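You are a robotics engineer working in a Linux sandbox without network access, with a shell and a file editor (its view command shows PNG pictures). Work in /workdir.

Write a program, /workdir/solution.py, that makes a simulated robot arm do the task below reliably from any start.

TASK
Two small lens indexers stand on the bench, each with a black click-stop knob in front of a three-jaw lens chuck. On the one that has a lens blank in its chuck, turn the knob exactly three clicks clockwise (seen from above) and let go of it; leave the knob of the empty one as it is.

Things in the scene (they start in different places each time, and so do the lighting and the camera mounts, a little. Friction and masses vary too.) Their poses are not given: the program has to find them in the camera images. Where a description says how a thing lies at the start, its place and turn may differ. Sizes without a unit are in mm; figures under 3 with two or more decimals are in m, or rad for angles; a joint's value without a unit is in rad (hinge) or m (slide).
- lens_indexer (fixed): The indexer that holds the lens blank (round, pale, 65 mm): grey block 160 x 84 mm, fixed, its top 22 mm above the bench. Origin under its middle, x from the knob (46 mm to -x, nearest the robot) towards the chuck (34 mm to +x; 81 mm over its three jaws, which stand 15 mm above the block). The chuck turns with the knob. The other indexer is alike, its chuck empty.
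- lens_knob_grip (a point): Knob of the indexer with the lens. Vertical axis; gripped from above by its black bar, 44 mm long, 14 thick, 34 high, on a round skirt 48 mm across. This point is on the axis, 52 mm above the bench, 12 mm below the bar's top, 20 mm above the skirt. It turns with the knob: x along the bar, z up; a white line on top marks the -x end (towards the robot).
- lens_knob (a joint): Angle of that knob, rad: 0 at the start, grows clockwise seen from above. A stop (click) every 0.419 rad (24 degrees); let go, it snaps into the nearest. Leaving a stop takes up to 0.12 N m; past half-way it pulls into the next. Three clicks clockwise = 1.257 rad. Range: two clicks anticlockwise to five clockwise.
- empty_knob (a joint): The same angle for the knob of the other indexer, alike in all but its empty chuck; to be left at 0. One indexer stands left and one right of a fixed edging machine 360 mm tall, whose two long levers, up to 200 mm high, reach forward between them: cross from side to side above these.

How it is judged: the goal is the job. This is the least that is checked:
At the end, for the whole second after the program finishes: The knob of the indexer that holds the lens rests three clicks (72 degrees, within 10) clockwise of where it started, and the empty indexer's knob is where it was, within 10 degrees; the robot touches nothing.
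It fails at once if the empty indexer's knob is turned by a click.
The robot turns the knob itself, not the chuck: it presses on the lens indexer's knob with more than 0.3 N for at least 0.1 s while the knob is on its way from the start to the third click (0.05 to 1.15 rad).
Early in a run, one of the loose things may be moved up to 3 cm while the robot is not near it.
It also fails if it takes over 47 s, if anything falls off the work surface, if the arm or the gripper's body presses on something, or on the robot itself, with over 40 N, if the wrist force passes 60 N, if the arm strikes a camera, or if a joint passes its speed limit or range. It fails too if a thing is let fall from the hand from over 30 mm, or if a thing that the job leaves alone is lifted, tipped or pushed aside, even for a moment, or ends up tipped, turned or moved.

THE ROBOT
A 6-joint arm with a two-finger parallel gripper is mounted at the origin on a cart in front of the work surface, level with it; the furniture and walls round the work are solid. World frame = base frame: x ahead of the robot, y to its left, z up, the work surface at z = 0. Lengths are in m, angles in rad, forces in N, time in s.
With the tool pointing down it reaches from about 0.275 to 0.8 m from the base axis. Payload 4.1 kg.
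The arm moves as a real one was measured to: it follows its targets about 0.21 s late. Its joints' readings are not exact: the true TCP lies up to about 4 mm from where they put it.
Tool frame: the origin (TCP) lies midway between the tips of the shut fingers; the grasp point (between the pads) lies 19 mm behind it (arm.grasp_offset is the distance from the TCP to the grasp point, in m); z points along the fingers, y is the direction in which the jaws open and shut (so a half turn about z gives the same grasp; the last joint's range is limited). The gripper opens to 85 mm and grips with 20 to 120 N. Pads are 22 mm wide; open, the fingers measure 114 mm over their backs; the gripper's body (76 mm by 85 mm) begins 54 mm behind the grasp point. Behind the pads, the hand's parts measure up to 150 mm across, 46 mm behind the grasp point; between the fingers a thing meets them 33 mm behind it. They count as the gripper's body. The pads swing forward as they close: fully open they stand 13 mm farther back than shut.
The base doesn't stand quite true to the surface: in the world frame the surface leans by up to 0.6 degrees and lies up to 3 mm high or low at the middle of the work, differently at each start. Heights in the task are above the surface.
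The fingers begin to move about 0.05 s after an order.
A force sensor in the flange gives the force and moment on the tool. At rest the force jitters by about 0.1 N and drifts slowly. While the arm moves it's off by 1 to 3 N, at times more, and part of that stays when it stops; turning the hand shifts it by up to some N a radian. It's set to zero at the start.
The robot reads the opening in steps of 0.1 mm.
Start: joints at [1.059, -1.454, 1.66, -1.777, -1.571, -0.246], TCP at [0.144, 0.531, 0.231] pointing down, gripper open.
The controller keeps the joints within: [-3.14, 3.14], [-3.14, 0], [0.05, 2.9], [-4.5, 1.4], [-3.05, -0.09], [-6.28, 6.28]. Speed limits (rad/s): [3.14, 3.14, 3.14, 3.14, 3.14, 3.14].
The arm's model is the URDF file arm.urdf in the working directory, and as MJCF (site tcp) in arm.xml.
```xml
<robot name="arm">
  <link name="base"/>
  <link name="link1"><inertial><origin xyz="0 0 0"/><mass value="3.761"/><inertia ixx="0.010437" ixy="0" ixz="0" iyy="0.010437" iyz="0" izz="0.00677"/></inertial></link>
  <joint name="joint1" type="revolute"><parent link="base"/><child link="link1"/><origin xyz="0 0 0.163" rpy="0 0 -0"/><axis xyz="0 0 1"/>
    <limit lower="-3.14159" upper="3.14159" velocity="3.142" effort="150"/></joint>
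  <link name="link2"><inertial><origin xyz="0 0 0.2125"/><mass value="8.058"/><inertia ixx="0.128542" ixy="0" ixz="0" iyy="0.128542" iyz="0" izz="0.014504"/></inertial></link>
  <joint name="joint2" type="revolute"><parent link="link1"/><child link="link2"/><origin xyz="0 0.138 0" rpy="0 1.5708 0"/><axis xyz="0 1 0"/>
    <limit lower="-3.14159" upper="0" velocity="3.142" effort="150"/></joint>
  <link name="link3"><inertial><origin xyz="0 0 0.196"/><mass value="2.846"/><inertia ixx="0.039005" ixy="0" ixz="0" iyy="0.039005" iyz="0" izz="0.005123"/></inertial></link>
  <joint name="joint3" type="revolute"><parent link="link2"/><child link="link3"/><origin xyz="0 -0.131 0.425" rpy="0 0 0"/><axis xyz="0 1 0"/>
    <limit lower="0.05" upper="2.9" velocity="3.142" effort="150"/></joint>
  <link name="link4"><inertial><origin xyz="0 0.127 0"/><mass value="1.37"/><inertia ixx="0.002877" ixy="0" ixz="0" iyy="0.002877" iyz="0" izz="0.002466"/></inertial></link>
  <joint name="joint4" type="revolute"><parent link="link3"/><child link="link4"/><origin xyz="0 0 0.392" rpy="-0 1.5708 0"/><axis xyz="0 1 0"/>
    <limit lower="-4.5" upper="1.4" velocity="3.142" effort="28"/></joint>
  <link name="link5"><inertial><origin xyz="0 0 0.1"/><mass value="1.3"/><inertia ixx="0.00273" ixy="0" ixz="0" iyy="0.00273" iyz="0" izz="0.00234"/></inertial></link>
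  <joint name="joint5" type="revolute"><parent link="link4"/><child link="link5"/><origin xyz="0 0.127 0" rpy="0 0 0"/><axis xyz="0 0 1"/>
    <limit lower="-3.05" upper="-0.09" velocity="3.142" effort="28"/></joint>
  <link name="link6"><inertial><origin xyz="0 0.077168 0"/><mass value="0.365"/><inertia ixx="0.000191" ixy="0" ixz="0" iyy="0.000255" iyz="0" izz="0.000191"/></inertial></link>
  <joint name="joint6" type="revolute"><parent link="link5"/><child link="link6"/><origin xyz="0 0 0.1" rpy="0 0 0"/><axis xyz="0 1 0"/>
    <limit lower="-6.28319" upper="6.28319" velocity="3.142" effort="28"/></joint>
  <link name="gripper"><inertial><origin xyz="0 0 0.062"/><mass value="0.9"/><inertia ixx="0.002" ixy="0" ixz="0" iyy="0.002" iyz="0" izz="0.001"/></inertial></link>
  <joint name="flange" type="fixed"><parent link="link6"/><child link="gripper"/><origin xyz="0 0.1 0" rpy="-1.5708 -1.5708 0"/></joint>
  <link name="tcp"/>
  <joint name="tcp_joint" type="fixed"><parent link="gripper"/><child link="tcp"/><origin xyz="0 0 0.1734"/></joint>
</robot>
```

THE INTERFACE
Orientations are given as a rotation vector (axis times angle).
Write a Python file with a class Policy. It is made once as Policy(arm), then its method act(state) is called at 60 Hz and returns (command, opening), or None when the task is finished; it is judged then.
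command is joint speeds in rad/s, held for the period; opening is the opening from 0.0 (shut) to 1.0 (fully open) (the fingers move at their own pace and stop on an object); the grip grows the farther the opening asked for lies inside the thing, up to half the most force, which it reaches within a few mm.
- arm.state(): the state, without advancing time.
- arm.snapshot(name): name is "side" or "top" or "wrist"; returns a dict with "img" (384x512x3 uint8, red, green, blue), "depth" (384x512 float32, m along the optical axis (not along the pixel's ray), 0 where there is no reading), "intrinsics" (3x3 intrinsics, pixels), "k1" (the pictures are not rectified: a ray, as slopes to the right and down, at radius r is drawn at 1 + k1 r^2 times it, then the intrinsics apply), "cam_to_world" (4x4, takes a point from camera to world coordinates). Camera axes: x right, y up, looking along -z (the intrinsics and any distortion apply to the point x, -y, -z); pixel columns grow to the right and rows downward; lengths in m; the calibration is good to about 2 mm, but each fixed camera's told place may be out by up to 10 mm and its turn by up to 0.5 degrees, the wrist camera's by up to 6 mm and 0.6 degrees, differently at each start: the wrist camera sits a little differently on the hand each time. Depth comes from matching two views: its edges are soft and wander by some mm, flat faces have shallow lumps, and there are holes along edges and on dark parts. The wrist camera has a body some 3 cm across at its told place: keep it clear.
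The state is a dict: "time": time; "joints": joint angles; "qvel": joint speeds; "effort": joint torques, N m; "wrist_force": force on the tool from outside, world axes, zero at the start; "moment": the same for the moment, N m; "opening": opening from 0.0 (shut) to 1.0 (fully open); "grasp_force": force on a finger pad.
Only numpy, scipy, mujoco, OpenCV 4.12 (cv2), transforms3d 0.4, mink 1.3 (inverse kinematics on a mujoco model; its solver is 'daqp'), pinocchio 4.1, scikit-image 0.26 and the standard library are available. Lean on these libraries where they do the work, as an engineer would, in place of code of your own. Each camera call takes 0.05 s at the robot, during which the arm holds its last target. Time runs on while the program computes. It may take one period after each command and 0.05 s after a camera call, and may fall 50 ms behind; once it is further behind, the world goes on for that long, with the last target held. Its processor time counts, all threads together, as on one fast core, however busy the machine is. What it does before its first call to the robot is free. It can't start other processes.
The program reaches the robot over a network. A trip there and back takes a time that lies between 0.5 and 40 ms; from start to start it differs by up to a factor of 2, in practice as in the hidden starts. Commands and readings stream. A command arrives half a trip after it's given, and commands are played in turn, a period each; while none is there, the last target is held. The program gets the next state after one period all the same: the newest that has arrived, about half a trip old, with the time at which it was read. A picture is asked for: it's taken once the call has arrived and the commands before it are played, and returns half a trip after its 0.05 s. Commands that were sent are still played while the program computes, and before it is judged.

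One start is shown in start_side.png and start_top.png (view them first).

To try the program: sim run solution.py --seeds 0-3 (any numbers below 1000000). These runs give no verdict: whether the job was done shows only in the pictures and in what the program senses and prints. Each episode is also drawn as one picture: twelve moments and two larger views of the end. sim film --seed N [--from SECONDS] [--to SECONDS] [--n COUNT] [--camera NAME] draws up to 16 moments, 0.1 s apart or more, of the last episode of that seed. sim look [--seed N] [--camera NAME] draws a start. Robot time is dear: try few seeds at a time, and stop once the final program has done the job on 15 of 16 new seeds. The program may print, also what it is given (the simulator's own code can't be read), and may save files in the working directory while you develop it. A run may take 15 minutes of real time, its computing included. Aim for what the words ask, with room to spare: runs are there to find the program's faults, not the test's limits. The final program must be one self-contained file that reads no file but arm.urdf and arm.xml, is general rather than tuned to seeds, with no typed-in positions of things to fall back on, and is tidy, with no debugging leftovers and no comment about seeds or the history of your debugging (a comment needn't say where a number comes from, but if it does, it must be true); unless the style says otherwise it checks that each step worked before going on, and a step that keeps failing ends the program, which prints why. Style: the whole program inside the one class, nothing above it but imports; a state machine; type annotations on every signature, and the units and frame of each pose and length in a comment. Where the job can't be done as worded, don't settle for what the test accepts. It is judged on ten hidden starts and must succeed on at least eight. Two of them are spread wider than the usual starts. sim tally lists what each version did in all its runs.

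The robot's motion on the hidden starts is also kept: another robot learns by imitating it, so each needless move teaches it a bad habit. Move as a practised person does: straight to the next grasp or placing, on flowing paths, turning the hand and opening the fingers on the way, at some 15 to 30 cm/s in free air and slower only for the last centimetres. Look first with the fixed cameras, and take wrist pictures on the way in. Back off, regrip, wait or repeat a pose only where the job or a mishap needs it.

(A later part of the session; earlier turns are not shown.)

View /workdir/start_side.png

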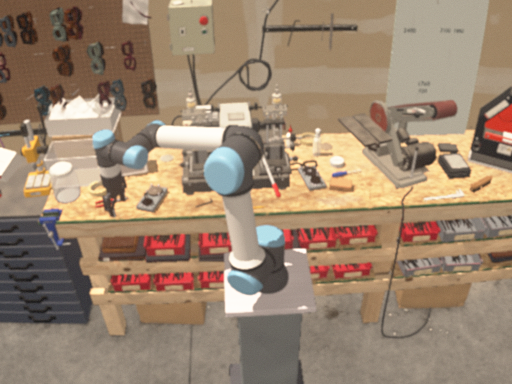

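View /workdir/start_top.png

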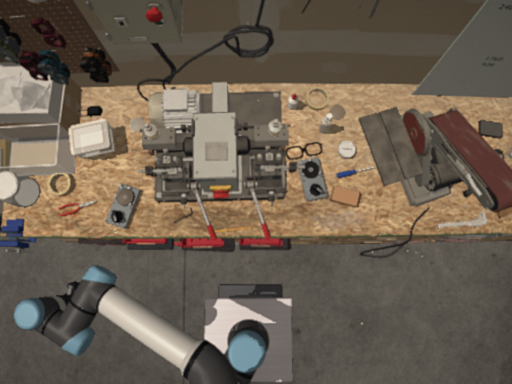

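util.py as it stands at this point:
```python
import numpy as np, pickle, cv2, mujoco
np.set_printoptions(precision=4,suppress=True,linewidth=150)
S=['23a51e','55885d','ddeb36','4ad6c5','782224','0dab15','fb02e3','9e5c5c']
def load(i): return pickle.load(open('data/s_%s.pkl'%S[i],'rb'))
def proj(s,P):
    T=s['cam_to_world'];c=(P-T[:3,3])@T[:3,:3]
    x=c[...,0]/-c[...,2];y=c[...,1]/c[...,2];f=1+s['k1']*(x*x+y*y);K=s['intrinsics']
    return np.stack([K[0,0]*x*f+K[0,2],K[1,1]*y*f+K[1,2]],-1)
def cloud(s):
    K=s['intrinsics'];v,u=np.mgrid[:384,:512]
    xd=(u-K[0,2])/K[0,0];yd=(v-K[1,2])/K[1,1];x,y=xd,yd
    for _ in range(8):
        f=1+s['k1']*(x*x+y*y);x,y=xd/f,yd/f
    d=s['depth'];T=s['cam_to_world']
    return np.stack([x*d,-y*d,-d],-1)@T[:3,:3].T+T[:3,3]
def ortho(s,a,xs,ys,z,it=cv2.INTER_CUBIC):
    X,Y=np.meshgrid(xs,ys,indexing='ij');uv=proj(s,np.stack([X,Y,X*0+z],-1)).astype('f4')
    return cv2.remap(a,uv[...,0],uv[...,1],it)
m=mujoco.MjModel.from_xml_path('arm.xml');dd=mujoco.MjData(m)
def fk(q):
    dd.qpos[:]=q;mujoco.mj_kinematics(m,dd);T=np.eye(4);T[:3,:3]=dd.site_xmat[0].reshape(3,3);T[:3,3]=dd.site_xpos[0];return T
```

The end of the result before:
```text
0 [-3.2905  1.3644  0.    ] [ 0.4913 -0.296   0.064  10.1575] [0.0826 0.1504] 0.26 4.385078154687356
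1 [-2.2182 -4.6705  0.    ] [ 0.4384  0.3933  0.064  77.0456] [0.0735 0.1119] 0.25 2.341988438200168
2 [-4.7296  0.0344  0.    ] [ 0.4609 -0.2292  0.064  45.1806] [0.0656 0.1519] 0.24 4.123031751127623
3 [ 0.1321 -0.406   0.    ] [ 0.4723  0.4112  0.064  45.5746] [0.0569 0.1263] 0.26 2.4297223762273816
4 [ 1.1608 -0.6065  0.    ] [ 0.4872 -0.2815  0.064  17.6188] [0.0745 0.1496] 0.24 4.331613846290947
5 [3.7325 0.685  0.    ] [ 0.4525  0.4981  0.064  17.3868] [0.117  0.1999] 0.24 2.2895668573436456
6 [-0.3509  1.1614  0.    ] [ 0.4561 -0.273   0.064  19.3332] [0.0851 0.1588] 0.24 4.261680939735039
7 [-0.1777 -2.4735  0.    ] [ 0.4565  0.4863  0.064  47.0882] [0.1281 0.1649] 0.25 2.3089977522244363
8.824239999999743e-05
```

```bash
cd /workdir; sim run dev.py --seeds 0-2; ls pics
```

```text
seed 0: ran (11.07 s, 0.23 s of it while the program computed)
  peaks (forces smoothed over 0.04 s; joint_speed as a share of its limit): {'wrist_N': 18.72, 'joint_speed': 0.32}
  printed:
    Done: the knob rests 70.7 degrees clockwise of its start.
    data/r_bc0ae1.pkl camerr [-3.3  1.3  0. ] top [ 495. -296.   64.    4.]
    APP [ 490.  -289.6   65.2   -0.5] 16ms | AIM [ 490.5 -290.5   65.5    0.7] 20ms | CHE [ 490.1 -292.    65.4  -70.1] 19ms
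seed 1: ran (9.04 s, 0.23 s of it while the program computed)
  peaks (forces smoothed over 0.04 s; joint_speed as a share of its limit): {'wrist_N': 12.93, 'joint_speed': 0.32}
  printed:
    Done: the knob rests 72.3 degrees clockwise of its start.
    data/r_f9842a.pkl camerr [-2.3 -4.7  0. ] top [441. 397.  64.  78.]
    APP [442.2 383.6  64.4  77.4] 13ms | AIM [442.4 383.5  64.5  76.8] 12ms | CHE [444.4 382.4  64.4   4.5] 12ms
seed 2: ran (10.78 s, 0.22 s of it while the program computed)
  peaks (forces smoothed over 0.04 s; joint_speed as a share of its limit): {'wrist_N': 23.98, 'joint_speed': 0.32}
  printed:
    Done: the knob rests 71.3 degrees clockwise of its start.
    data/r_497d02.pkl camerr [-4.7  0.   0. ] top [ 459. -228.   64.   48.]
    APP [ 453.  -230.4   59.2   42. ] 12ms | AIM [ 453.4 -229.6   59.5   40.8] 16ms | CHE [ 453.  -231.9   59.6  -30.5] 16ms
seed 0 drawn, picture: /workdir/pics/film_11_0.png
seed 1 drawn, picture: /workdir/pics/film_11_1.png
seed 2 drawn, picture: /workdir/pics/film_11_2.png
3 run
a.png
b.png
film_11_0.png
film_11_1.png
film_11_2.png
look_1.png
look_2.png
```

View /workdir/pics/film_11_0.png

```bash
cd /workdir; cat > v.py <<'E'
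from util import *
import sys
o=[]
for f in sys.argv[1:]:
    L=pickle.load(open(f'data/r_{f}.pkl','rb'));r=[]
    for n,ph,c,k,s in L['shots'][2:5]:
        z=cloud(s)[...,2];cc=cv2.applyColorMap(np.clip((z+.005)/.08*255,0,255).astype('u1'),cv2.COLORMAP_TURBO);cc[s['depth']==0]=0
        r.append(np.hstack([s['img'][110:330,126:396,::-1],cc[110:330,126:396]]))
    o.append(np.hstack(r))
cv2.imwrite('pics/a.png',np.vstack(o))
E
cat > f.py <<'E'
from util import *
import sys
for f in sys.argv[2:]:
    L=pickle.load(open(f'data/r_{f}.pkl','rb'));print(f)
    for r in L['rows'][::int(sys.argv[1])]:
        if r['phase']=='APPROACH':continue
        T=fk(r['joints']);C=fk(r['qc'])
        print('%5.2f %-8s'%(r['time'],r['phase']),np.round(T[:3,3]*1e3,1),np.round((C-T)[:3,3]*1e3,1),'yaw %.1f'%np.degrees(np.arctan2(T[1,0],T[0,0])),'F',np.round(r['wrist_force']@T[:3,:3],1),'Mz %.3f'%r['moment'][2],'gap %.1f %.1f g %.1f'%(r['gap']*1e3,r['opening']*85,r['grasp_force']))
E
python v.py bc0ae1 f9842a 497d02; python f.py 6 497d02 bc0ae1
```

View /workdir/pics/a.png

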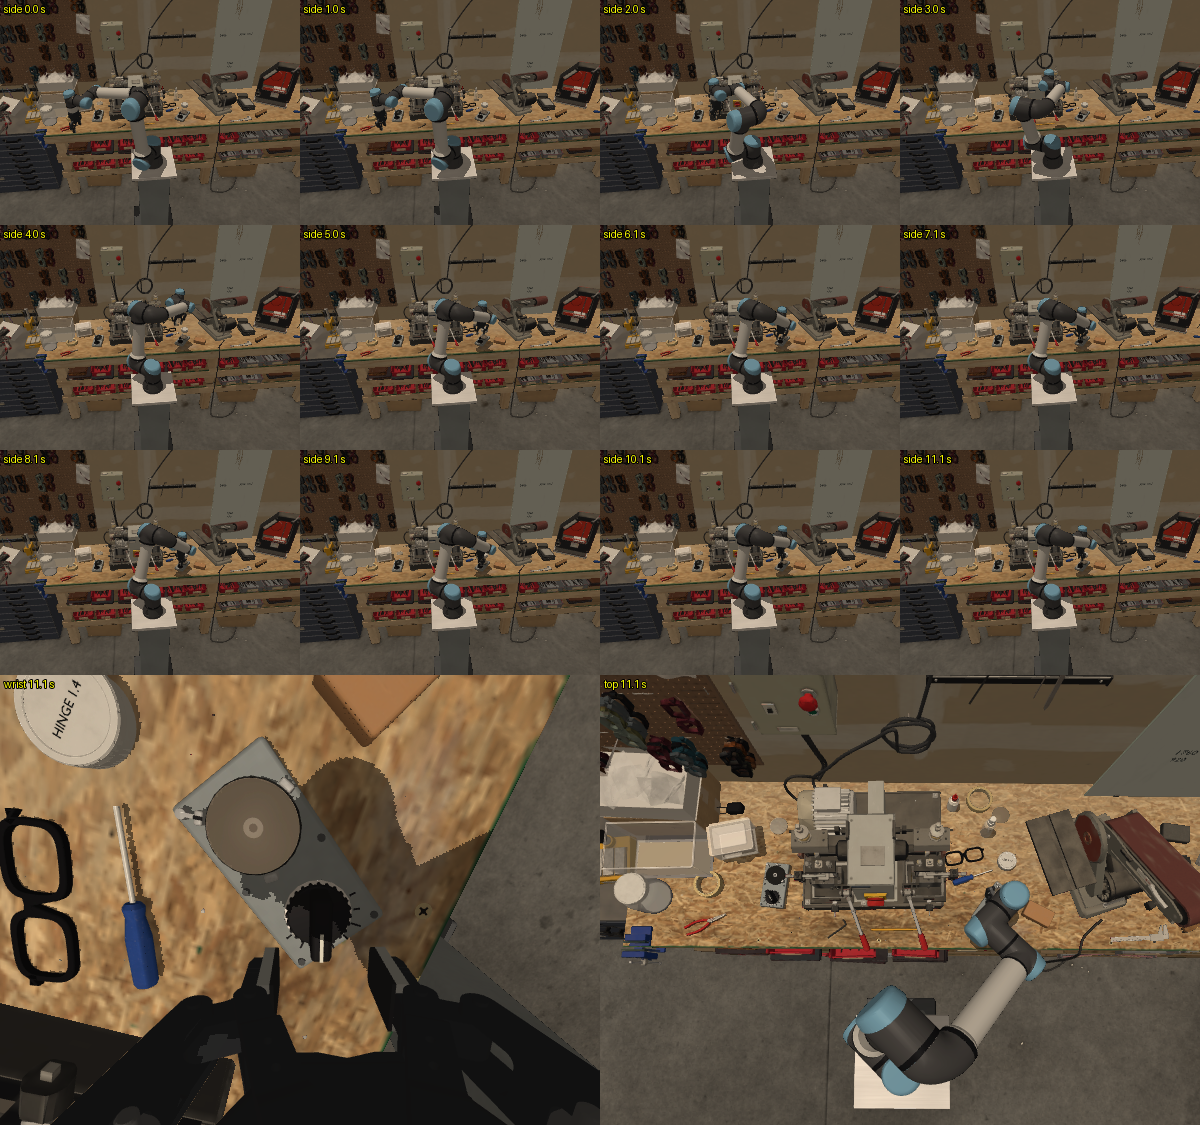

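```text
497d02
 4.10 AIM      [ 458.3 -225.9  151.9] [  0.6  -2.1 -28.3] yaw 47.8 F [-1.6  1.   0.7] Mz -0.015 gap 46.0 45.9 g 0.0
 4.20 AIM      [ 458.7 -227.2  138.2] [ -0.3  -1.  -27.7] yaw 47.8 F [-1.2 -0.4 -0.7] Mz -0.020 gap 46.0 45.9 g 0.0
 4.30 AIM      [ 458.8 -227.8  126.2] [ -2.   -1.  -24.8] yaw 47.6 F [-0.4  0.7 -0. ] Mz -0.015 gap 46.0 45.9 g 0.0
 4.40 AIM      [ 458.2 -228.3  114.8] [ -3.5  -1.4 -18.5] yaw 47.0 F [-1.5 -0.3  0.5] Mz -0.008 gap 46.0 45.9 g 0.0
 4.50 AIM      [ 456.9 -228.8  105.7] [ -3.6  -1.4 -11.2] yaw 45.7 F [-0.9 -1.5 -1.1] Mz -0.018 gap 46.0 45.9 g 0.0
 4.60 AIM      [ 455.2 -229.4   99.8] [-2.3 -0.9 -5.6] yaw 44.2 F [-1.1  0.5 -0.2] Mz -0.018 gap 46.0 45.9 g 0.0
 4.76 DESCEND  [ 453.6 -230.1   95.7] [-0.7 -0.3 -1.6] yaw 42.6 F [-0.9  0.4 -0. ] Mz -0.019 gap 46.0 45.9 g 0.0
 4.86 DESCEND  [ 453.2 -230.3   94.8] [-0.2  0.1 -2.7] yaw 42.3 F [-0.6  0.7  0.2] Mz -0.022 gap 46.0 45.9 g 0.0
 4.96 DESCEND  [ 453.1 -230.3   93.9] [ 0.1  0.4 -7.7] yaw 42.0 F [-1.5  0.1  0.1] Mz -0.015 gap 46.0 45.9 g 0.0
 5.06 DESCEND  [ 453.2 -230.2   91.4] [  0.2   0.5 -15.1] yaw 41.7 F [-1.4  0.  -0.3] Mz -0.018 gap 46.0 45.9 g 0.0
 5.16 DESCEND  [ 453.4 -230.    85.9] [  0.1   0.4 -22. ] yaw 41.3 F [-2.   0.1 -0.9] Mz -0.015 gap 46.0 45.9 g 0.0
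 5.26 DESCEND  [ 453.5 -229.9   77.3] [ -0.1   0.3 -25.2] yaw 41.0 F [-0.6  0.4 -1. ] Mz -0.023 gap 46.0 45.9 g 0.0
 5.36 DESCEND  [ 453.6 -229.9   66.6] [ -0.1   0.2 -23.3] yaw 40.9 F [-1.  -0.2  0.2] Mz -0.031 gap 46.0 45.9 g 0.0
 5.46 DESCEND  [ 453.5 -229.8   56. ] [ -0.1   0.2 -17.3] yaw 40.8 F [-1.7  0.3  0.4] Mz -0.031 gap 46.0 45.9 g 0.0
 5.56 DESCEND  [ 453.5 -229.7   47.4] [-0.   0.1 -9.9] yaw 40.8 F [-1.6 -1.  -0.4] Mz -0.018 gap 46.0 45.9 g 0.0
 5.66 DESCEND  [ 453.5 -229.7   42.2] [-0.   0.1 -4.6] yaw 40.8 F [-1.4  0.3  0.3] Mz -0.022 gap 46.0 45.9 g 0.0
 5.76 GRIP     [ 453.4 -229.6   39.4] [ 0.  -0.  -1.9] yaw 40.8 F [-1.2  0.6 -0.4] Mz -0.023 gap 42.7 45.9 g 0.0
 5.86 GRIP     [ 453.4 -229.6   38.3] [ 0.  -0.  -0.8] yaw 40.8 F [-1.9  0.5 -0.4] Mz -0.019 gap 32.7 40.9 g 0.0
 5.96 GRIP     [ 453.4 -229.6   37.8] [ 0.  -0.  -0.3] yaw 40.8 F [-1.4  0.  -0.3] Mz -0.020 gap 22.7 31.0 g 0.0
 6.06 GRIP     [ 453.4 -229.6   37.7] [-0.   0.  -0.1] yaw 40.8 F [-1.6  0.4 -0.6] Mz -0.018 gap 18.5 21.3 g 0.0
 6.16 GRIP     [ 453.4 -229.6   37.6] [-0.   0.  -0.1] yaw 40.8 F [-1.3 -0.1 -0.5] Mz -0.019 gap 15.5 17.9 g 0.0
 6.26 GRIP     [ 453.4 -229.6   37.6] [-0.  0. -0.] yaw 40.8 F [-1.1  0.5 -0.6] Mz -0.018 gap 12.5 15.0 g 0.0
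 6.36 TURN     [ 453.5 -229.7   37.7] [-0.1  0.1 -0.2] yaw 40.8 F [-2.  -0.8 -5.4] Mz 0.011 gap 11.0 12.8 g 55.1
 6.46 TURN     [ 453.5 -229.7   37.7] [-0.1  0.1 -0.2] yaw 40.8 F [-1.9 -0.1 -3.6] Mz 0.012 gap 11.0 12.8 g 58.4
 6.56 TURN     [ 453.5 -229.7   37.7] [-0.1  0.1 -0.2] yaw 40.6 F [-1.6  0.4 -3.3] Mz 0.020 gap 11.0 12.8 g 58.4
 6.66 TURN     [ 453.5 -229.8   37.7] [-0.1  0.1 -0.2] yaw 39.9 F [-2.3  0.6 -2.9] Mz 0.044 gap 11.0 12.8 g 58.3
 6.76 TURN     [ 453.6 -229.8   37.7] [-0.1  0.2 -0.2] yaw 37.9 F [-0.9  1.9 -2.1] Mz 0.093 gap 11.0 12.8 g 58.3
 6.86 TURN     [ 453.6 -229.9   37.7] [-0.2  0.2 -0.2] yaw 34.6 F [-0.9  3.  -1.6] Mz 0.118 gap 11.0 12.8 g 58.3
 6.96 TURN     [ 453.6 -229.9   37.7] [-0.2  0.3 -0.2] yaw 30.1 F [-0.5  4.6  0.3] Mz 0.030 gap 11.0 12.8 g 58.3
 7.06 TURN     [ 453.7 -230.1   37.8] [-0.3  0.4 -0.2] yaw 24.9 F [0.1 6.6 2.3] Mz -0.079 gap 11.0 12.8 g 58.3
 7.16 TURN     [ 453.7 -230.2   37.8] [-0.3  0.6 -0.2] yaw 19.4 F [1.1 8.8 3.1] Mz -0.025 gap 11.0 12.8 g 58.3
 7.26 TURN     [ 453.8 -230.3   37.8] [-0.3  0.7 -0.2] yaw 13.8 F [ 1.4 10.7  4.7] Mz 0.100 gap 11.0 12.8 g 58.3
 7.36 TURN     [ 453.8 -230.5   37.8] [-0.3  0.8 -0.3] yaw 8.1 F [ 2.7 11.1  6.2] Mz 0.087 gap 11.0 12.8 g 58.3
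 7.46 TURN     [ 453.8 -230.6   37.8] [-0.4  1.  -0.3] yaw 2.4 F [ 4.7 13.2  7.9] Mz -0.056 gap 11.0 12.8 g 58.3
 7.56 TURN     [ 453.8 -230.7   37.8] [-0.3  1.1 -0.3] yaw -3.4 F [ 6.5 14.1  8.4] Mz -0.052 gap 11.0 12.8 g 58.3
 7.66 TURN     [ 453.8 -230.9   37.8] [-0.3  1.2 -0.3] yaw -9.1 F [ 8.3 14.8  9.4] Mz 0.085 gap 11.0 12.8 g 58.3
 7.76 TURN     [ 453.7 -231.    37.8] [-0.3  1.4 -0.3] yaw -14.8 F [ 7.6 15.7 11. ] Mz 0.094 gap 11.0 12.8 g 58.3
 7.86 TURN     [ 453.7 -231.1   37.8] [-0.2  1.5 -0.3] yaw -20.2 F [ 9.2 16.7 10.6] Mz -0.031 gap 11.0 12.8 g 58.3
 7.96 TURN     [ 453.6 -231.3   37.8] [-0.2  1.6 -0.3] yaw -24.7 F [11.  16.1 10.8] Mz -0.093 gap 11.0 12.8 g 58.3
 8.06 TURN     [ 453.6 -231.3   37.8] [-0.2  1.7 -0.3] yaw -27.9 F [11.8 15.7 10.5] Mz -0.065 gap 11.0 12.8 g 58.3
 8.16 TURN     [ 453.6 -231.4   37.8] [-0.1  1.7 -0.3] yaw -29.7 F [12.5 15.7 11.1] Mz -0.023 gap 11.0 12.8 g 58.4
 8.26 TURN     [ 453.5 -231.4   37.8] [-0.1  1.8 -0.3] yaw -30.6 F [12.5 15.7 11.7] Mz -0.005 gap 11.0 12.8 g 58.4
 8.36 RELEASE  [ 453.5 -231.4   37.8] [-0.1  1.8 -0.3] yaw -31.0 F [12.3 15.9 11.6] Mz 0.001 gap 46.0 12.8 g 58.4
 8.46 RELEASE  [ 453.4 -230.3   37.6] [ 0.   0.6 -0. ] yaw -31.1 F [-2.   1.8  0.5] Mz -0.027 gap 46.0 19.9 g 0.0
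 8.56 CHECK    [ 453.4 -229.7   37.5] [0.  0.1 1.1] yaw -31.2 F [-2.2  2.5  0. ] Mz -0.037 gap 46.0 34.7 g 0.0
 8.66 CHECK    [ 453.4 -229.6   37.7] [ 0.  -0.   7.2] yaw -31.2 F [-2.1  2.4  0.4] Mz -0.031 gap 46.0 45.8 g 0.0
 8.76 CHECK    [ 453.3 -229.6   39.7] [ 0.1 -0.1 18.3] yaw -31.2 F [-2.1  2.1  1.2] Mz -0.036 gap 46.0 45.9 g 0.0
 8.86 CHECK    [ 453.3 -229.6   45.9] [ 0.1 -0.1 28.1] yaw -31.2 F [-2.7  2.9  0.8] Mz -0.033 gap 46.0 45.9 g 0.0
 8.96 CHECK    [ 453.5 -229.7   56.8] [-0.   0.  30.2] yaw -31.2 F [-3.2  3.   1. ] Mz -0.033 gap 46.0 45.9 g 0.0
 9.06 CHECK    [ 453.6 -229.8   70. ] [-0.2  0.2 23.5] yaw -31.2 F [-1.9  2.9 -0.7] Mz -0.040 gap 46.0 45.9 g 0.0
 9.16 CHECK    [ 453.7 -229.9   81.4] [-0.3  0.3 13.1] yaw -31.2 F [-1.6  3.   0.7] Mz -0.032 gap 46.0 45.9 g 0.0
 9.26 CHECK    [ 453.7 -229.8   88.7] [-0.2  0.2  5.9] yaw -31.2 F [-2.3  1.8  0.4] Mz -0.033 gap 46.0 45.9 g 0.0
 9.36 CHECK    [ 453.6 -229.7   92.1] [-0.1  0.1  2.4] yaw -31.2 F [-2.2  2.1 -0.5] Mz -0.042 gap 46.0 45.9 g 0.0
bc0ae1
 4.39 AIM      [ 494.3 -294.4  148.9] [  0.5  -1.8 -29.1] yaw 4.6 F [5.7 7.  0.9] Mz -0.084 gap 46.0 45.9 g 0.0
 4.49 AIM      [ 494.8 -295.6  135.4] [ -0.4   0.1 -26.9] yaw 4.5 F [6.5 7.  0.4] Mz -0.083 gap 46.0 45.9 g 0.0
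 4.59 AIM      [ 494.8 -295.9  123.4] [ -1.9   2.4 -21.1] yaw 4.3 F [7.1 7.8 0.9] Mz -0.074 gap 46.0 45.9 g 0.0
 4.69 AIM      [ 494.2 -295.1  113.3] [ -3.    3.9 -13. ] yaw 3.7 F [ 6.   8.8 -0.1] Mz -0.077 gap 46.0 45.9 g 0.0
 4.79 AIM      [ 493.  -293.6  106.3] [-2.8  3.8 -6.2] yaw 2.5 F [6.4 8.2 0.6] Mz -0.082 gap 46.0 45.9 g 0.0
 4.89 AIM      [ 491.7 -291.8  102.7] [-1.7  2.3 -2.5] yaw 1.2 F [7.1 7.9 0.1] Mz -0.085 gap 46.0 45.9 g 0.0
 5.05 DESCEND  [ 490.5 -290.2  100.8] [-0.5  0.6 -0.9] yaw 0.0 F [ 6.8  8.1 -0.1] Mz -0.088 gap 46.0 45.9 g 0.0
 5.15 DESCEND  [ 490.3 -289.8  100.4] [-0.1 -0.  -3. ] yaw -0.3 F [6.5 8.1 0.2] Mz -0.086 gap 46.0 45.9 g 0.0
 5.25 DESCEND  [ 490.2 -289.8   99.5] [ 0.2 -0.4 -8.7] yaw -0.3 F [ 6.8  9.  -0.6] Mz -0.084 gap 46.0 45.9 g 0.0
 5.35 DESCEND  [ 490.3 -290.    96.7] [  0.2  -0.4 -16.4] yaw -0.1 F [ 7.2  7.4 -1.4] Mz -0.086 gap 46.0 45.9 g 0.0
 5.45 DESCEND  [ 490.5 -290.3   90.7] [  0.1  -0.2 -22.9] yaw 0.3 F [ 6.7  7.9 -1. ] Mz -0.089 gap 46.0 45.9 g 0.0
 5.55 DESCEND  [ 490.6 -290.5   81.6] [ -0.1   0.  -25.3] yaw 0.5 F [ 7.   7.5 -1.8] Mz -0.084 gap 46.0 45.9 g 0.0
 5.65 DESCEND  [ 490.7 -290.5   70.7] [ -0.1   0.1 -22.6] yaw 0.6 F [ 6.2  7.7 -0.9] Mz -0.087 gap 46.0 45.9 g 0.0
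 5.75 DESCEND  [ 490.6 -290.5   60.3] [ -0.1   0.1 -16. ] yaw 0.6 F [ 7.2  8.4 -0.3] Mz -0.083 gap 46.0 45.9 g 0.0
 5.85 DESCEND  [ 490.6 -290.5   52.3] [-0.   0.  -8.8] yaw 0.7 F [7.2 8.1 0.5] Mz -0.084 gap 46.0 45.9 g 0.0
 5.95 DESCEND  [ 490.5 -290.5   47.4] [ 0. -0. -4.] yaw 0.7 F [ 7.7  8.  -0.1] Mz -0.080 gap 46.0 45.9 g 0.0
 6.05 GRIP     [ 490.5 -290.4   45.1] [ 0.  -0.  -1.6] yaw 0.7 F [ 6.8  7.8 -0.2] Mz -0.090 gap 41.0 45.9 g 0.0
 6.15 GRIP     [ 490.5 -290.5   44.1] [ 0.  -0.  -0.7] yaw 0.7 F [7.1 7.7 0.2] Mz -0.080 gap 31.0 39.3 g 0.0
 6.25 GRIP     [ 490.5 -290.5   43.7] [ 0.  -0.  -0.3] yaw 0.7 F [6.8 7.7 0. ] Mz -0.088 gap 21.0 29.3 g 0.0
 6.35 GRIP     [ 490.5 -290.5   43.6] [-0.  -0.  -0.1] yaw 0.7 F [ 7.1  7.5 -0.3] Mz -0.085 gap 18.0 20.5 g 0.0
 6.45 GRIP     [ 490.6 -290.5   43.5] [-0.  0. -0.] yaw 0.7 F [6.9 7.6 0. ] Mz -0.086 gap 15.0 17.5 g 0.0
 6.55 GRIP     [ 490.6 -290.7   43.6] [-0.   0.3 -0.1] yaw 0.7 F [ 7.9 14.1  2.4] Mz -0.077 gap 12.0 14.4 g 3.1
 6.65 TURN     [ 490.6 -291.    43.7] [-0.1  0.6 -0.3] yaw 0.6 F [ 6.6 11.9 -1.7] Mz -0.087 gap 11.0 12.7 g 59.9
 6.75 TURN     [ 490.6 -291.    43.8] [-0.1  0.6 -0.3] yaw 0.6 F [ 7.3 11.9 -1.4] Mz -0.083 gap 11.0 12.7 g 59.8
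 6.85 TURN     [ 490.6 -291.    43.8] [-0.1  0.6 -0.3] yaw 0.4 F [ 7.6 12.3 -1.3] Mz -0.078 gap 11.0 12.7 g 59.8
 6.95 TURN     [ 490.6 -291.    43.8] [-0.   0.6 -0.3] yaw -0.5 F [ 7.1 12.6 -1.3] Mz -0.048 gap 11.0 12.7 g 59.6
 7.05 TURN     [ 490.6 -291.1   43.8] [-0.   0.6 -0.3] yaw -2.7 F [ 8.2 14.1 -0.8] Mz 0.007 gap 11.0 12.7 g 59.5
 7.15 TURN     [ 490.6 -291.2   43.8] [-0.   0.7 -0.3] yaw -6.2 F [ 9.4 14.  -0.4] Mz 0.040 gap 11.0 12.7 g 59.4
 7.25 TURN     [ 490.6 -291.3   43.8] [-0.   0.8 -0.3] yaw -10.9 F [10.4 15.4  2.1] Mz -0.032 gap 11.0 12.7 g 59.3
 7.35 TURN     [ 490.5 -291.4   43.8] [ 0.   1.  -0.3] yaw -16.1 F [13.4 16.1  0.9] Mz -0.153 gap 11.0 12.7 g 59.2
 7.45 TURN     [ 490.5 -291.6   43.8] [ 0.1  1.1 -0.3] yaw -21.7 F [14.1 16.6  2.3] Mz -0.125 gap 11.0 12.7 g 59.1
 7.55 TURN     [ 490.4 -291.7   43.8] [ 0.1  1.2 -0.3] yaw -27.3 F [16.8 17.3  2.8] Mz 0.005 gap 11.0 12.7 g 59.1
 7.65 TURN     [ 490.4 -291.8   43.8] [ 0.2  1.4 -0.3] yaw -33.0 F [18.  19.1  3.1] Mz -0.014 gap 11.0 12.7 g 59.0
 7.75 TURN     [ 490.3 -291.9   43.8] [ 0.3  1.5 -0.3] yaw -38.7 F [19.4 18.7  2.8] Mz -0.163 gap 11.0 12.7 g 59.0
 7.85 TURN     [ 490.2 -292.1   43.8] [ 0.4  1.6 -0.3] yaw -44.5 F [22.2 18.   2.6] Mz -0.173 gap 11.0 12.7 g 59.1
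 7.95 TURN     [ 490.1 -292.2   43.8] [ 0.5  1.7 -0.3] yaw -50.2 F [23.  18.5  2.2] Mz -0.047 gap 11.0 12.7 g 59.1
 8.05 TURN     [ 490.  -292.3   43.8] [ 0.6  1.8 -0.3] yaw -55.9 F [24.4 17.9  3. ] Mz -0.029 gap 11.0 12.7 g 59.2
 8.15 TURN     [ 489.9 -292.3   43.8] [ 0.7  1.9 -0.3] yaw -61.2 F [26.3 18.9  1.7] Mz -0.144 gap 11.0 12.7 g 59.2
 8.25 TURN     [ 489.8 -292.4   43.8] [ 0.8  1.9 -0.3] yaw -65.5 F [28.  17.8  0.8] Mz -0.230 gap 11.0 12.7 g 59.3
 8.35 TURN     [ 489.7 -292.4   43.8] [ 0.9  2.  -0.3] yaw -68.5 F [28.6 18.2 -0.1] Mz -0.219 gap 11.0 12.7 g 59.4
 8.45 TURN     [ 489.7 -292.4   43.8] [ 0.9  2.  -0.3] yaw -70.1 F [28.2 17.4  0.1] Mz -0.183 gap 11.0 12.7 g 59.4
 8.55 TURN     [ 489.6 -292.5   43.8] [ 0.9  2.  -0.3] yaw -70.9 F [28.6 17.1  0.7] Mz -0.166 gap 11.0 12.7 g 59.4
 8.65 RELEASE  [ 489.6 -292.5   43.8] [ 0.9  2.  -0.3] yaw -71.2 F [29.2 17.   0.8] Mz -0.160 gap 46.0 12.7 g 59.4
 8.75 CHECK    [ 490.3 -290.9   43.5] [0.2 0.5 0. ] yaw -71.3 F [15.9  3.   0.2] Mz -0.162 gap 46.0 22.2 g 0.0
 8.85 CHECK    [ 490.5 -290.5   43.5] [0.  0.1 1.6] yaw -71.3 F [16.2  3.5  0.3] Mz -0.160 gap 46.0 37.1 g 0.0
 8.95 CHECK    [ 490.5 -290.4   43.8] [ 0.  -0.   8.9] yaw -71.3 F [16.2  4.3  0.4] Mz -0.168 gap 46.0 45.9 g 0.0
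 9.05 CHECK    [ 490.5 -290.4   46.4] [ 0.1 -0.1 20.2] yaw -71.3 F [16.8  4.5  0.9] Mz -0.166 gap 46.0 45.9 g 0.0
 9.15 CHECK    [ 490.5 -290.4   53.4] [ 0.1 -0.1 29.1] yaw -71.3 F [16.4  3.1  0.6] Mz -0.164 gap 46.0 45.9 g 0.0
 9.25 CHECK    [ 490.6 -290.5   64.9] [-0.   0.  29.7] yaw -71.3 F [16.3  3.6  0.3] Mz -0.165 gap 46.0 45.9 g 0.0
 9.35 CHECK    [ 490.8 -290.6   78.1] [-0.2  0.2 21.8] yaw -71.3 F [16.6  3.   0.4] Mz -0.165 gap 46.0 45.9 g 0.0
 9.45 CHECK    [ 490.8 -290.7   89. ] [-0.3  0.2 11.5] yaw -71.3 F [16.2  3.5 -0.8] Mz -0.170 gap 46.0 45.9 g 0.0
 9.55 CHECK    [ 490.8 -290.6   95.4] [-0.2  0.2  5. ] yaw -71.3 F [16.3  3.5  0.1] Mz -0.167 gap 46.0 45.9 g 0.0
 9.65 CHECK    [ 490.7 -290.6   98.4] [-0.1  0.1  2.1] yaw -71.3 F [17.   3.7 -0.2] Mz -0.163 gap 46.0 45.9 g 0.0
```

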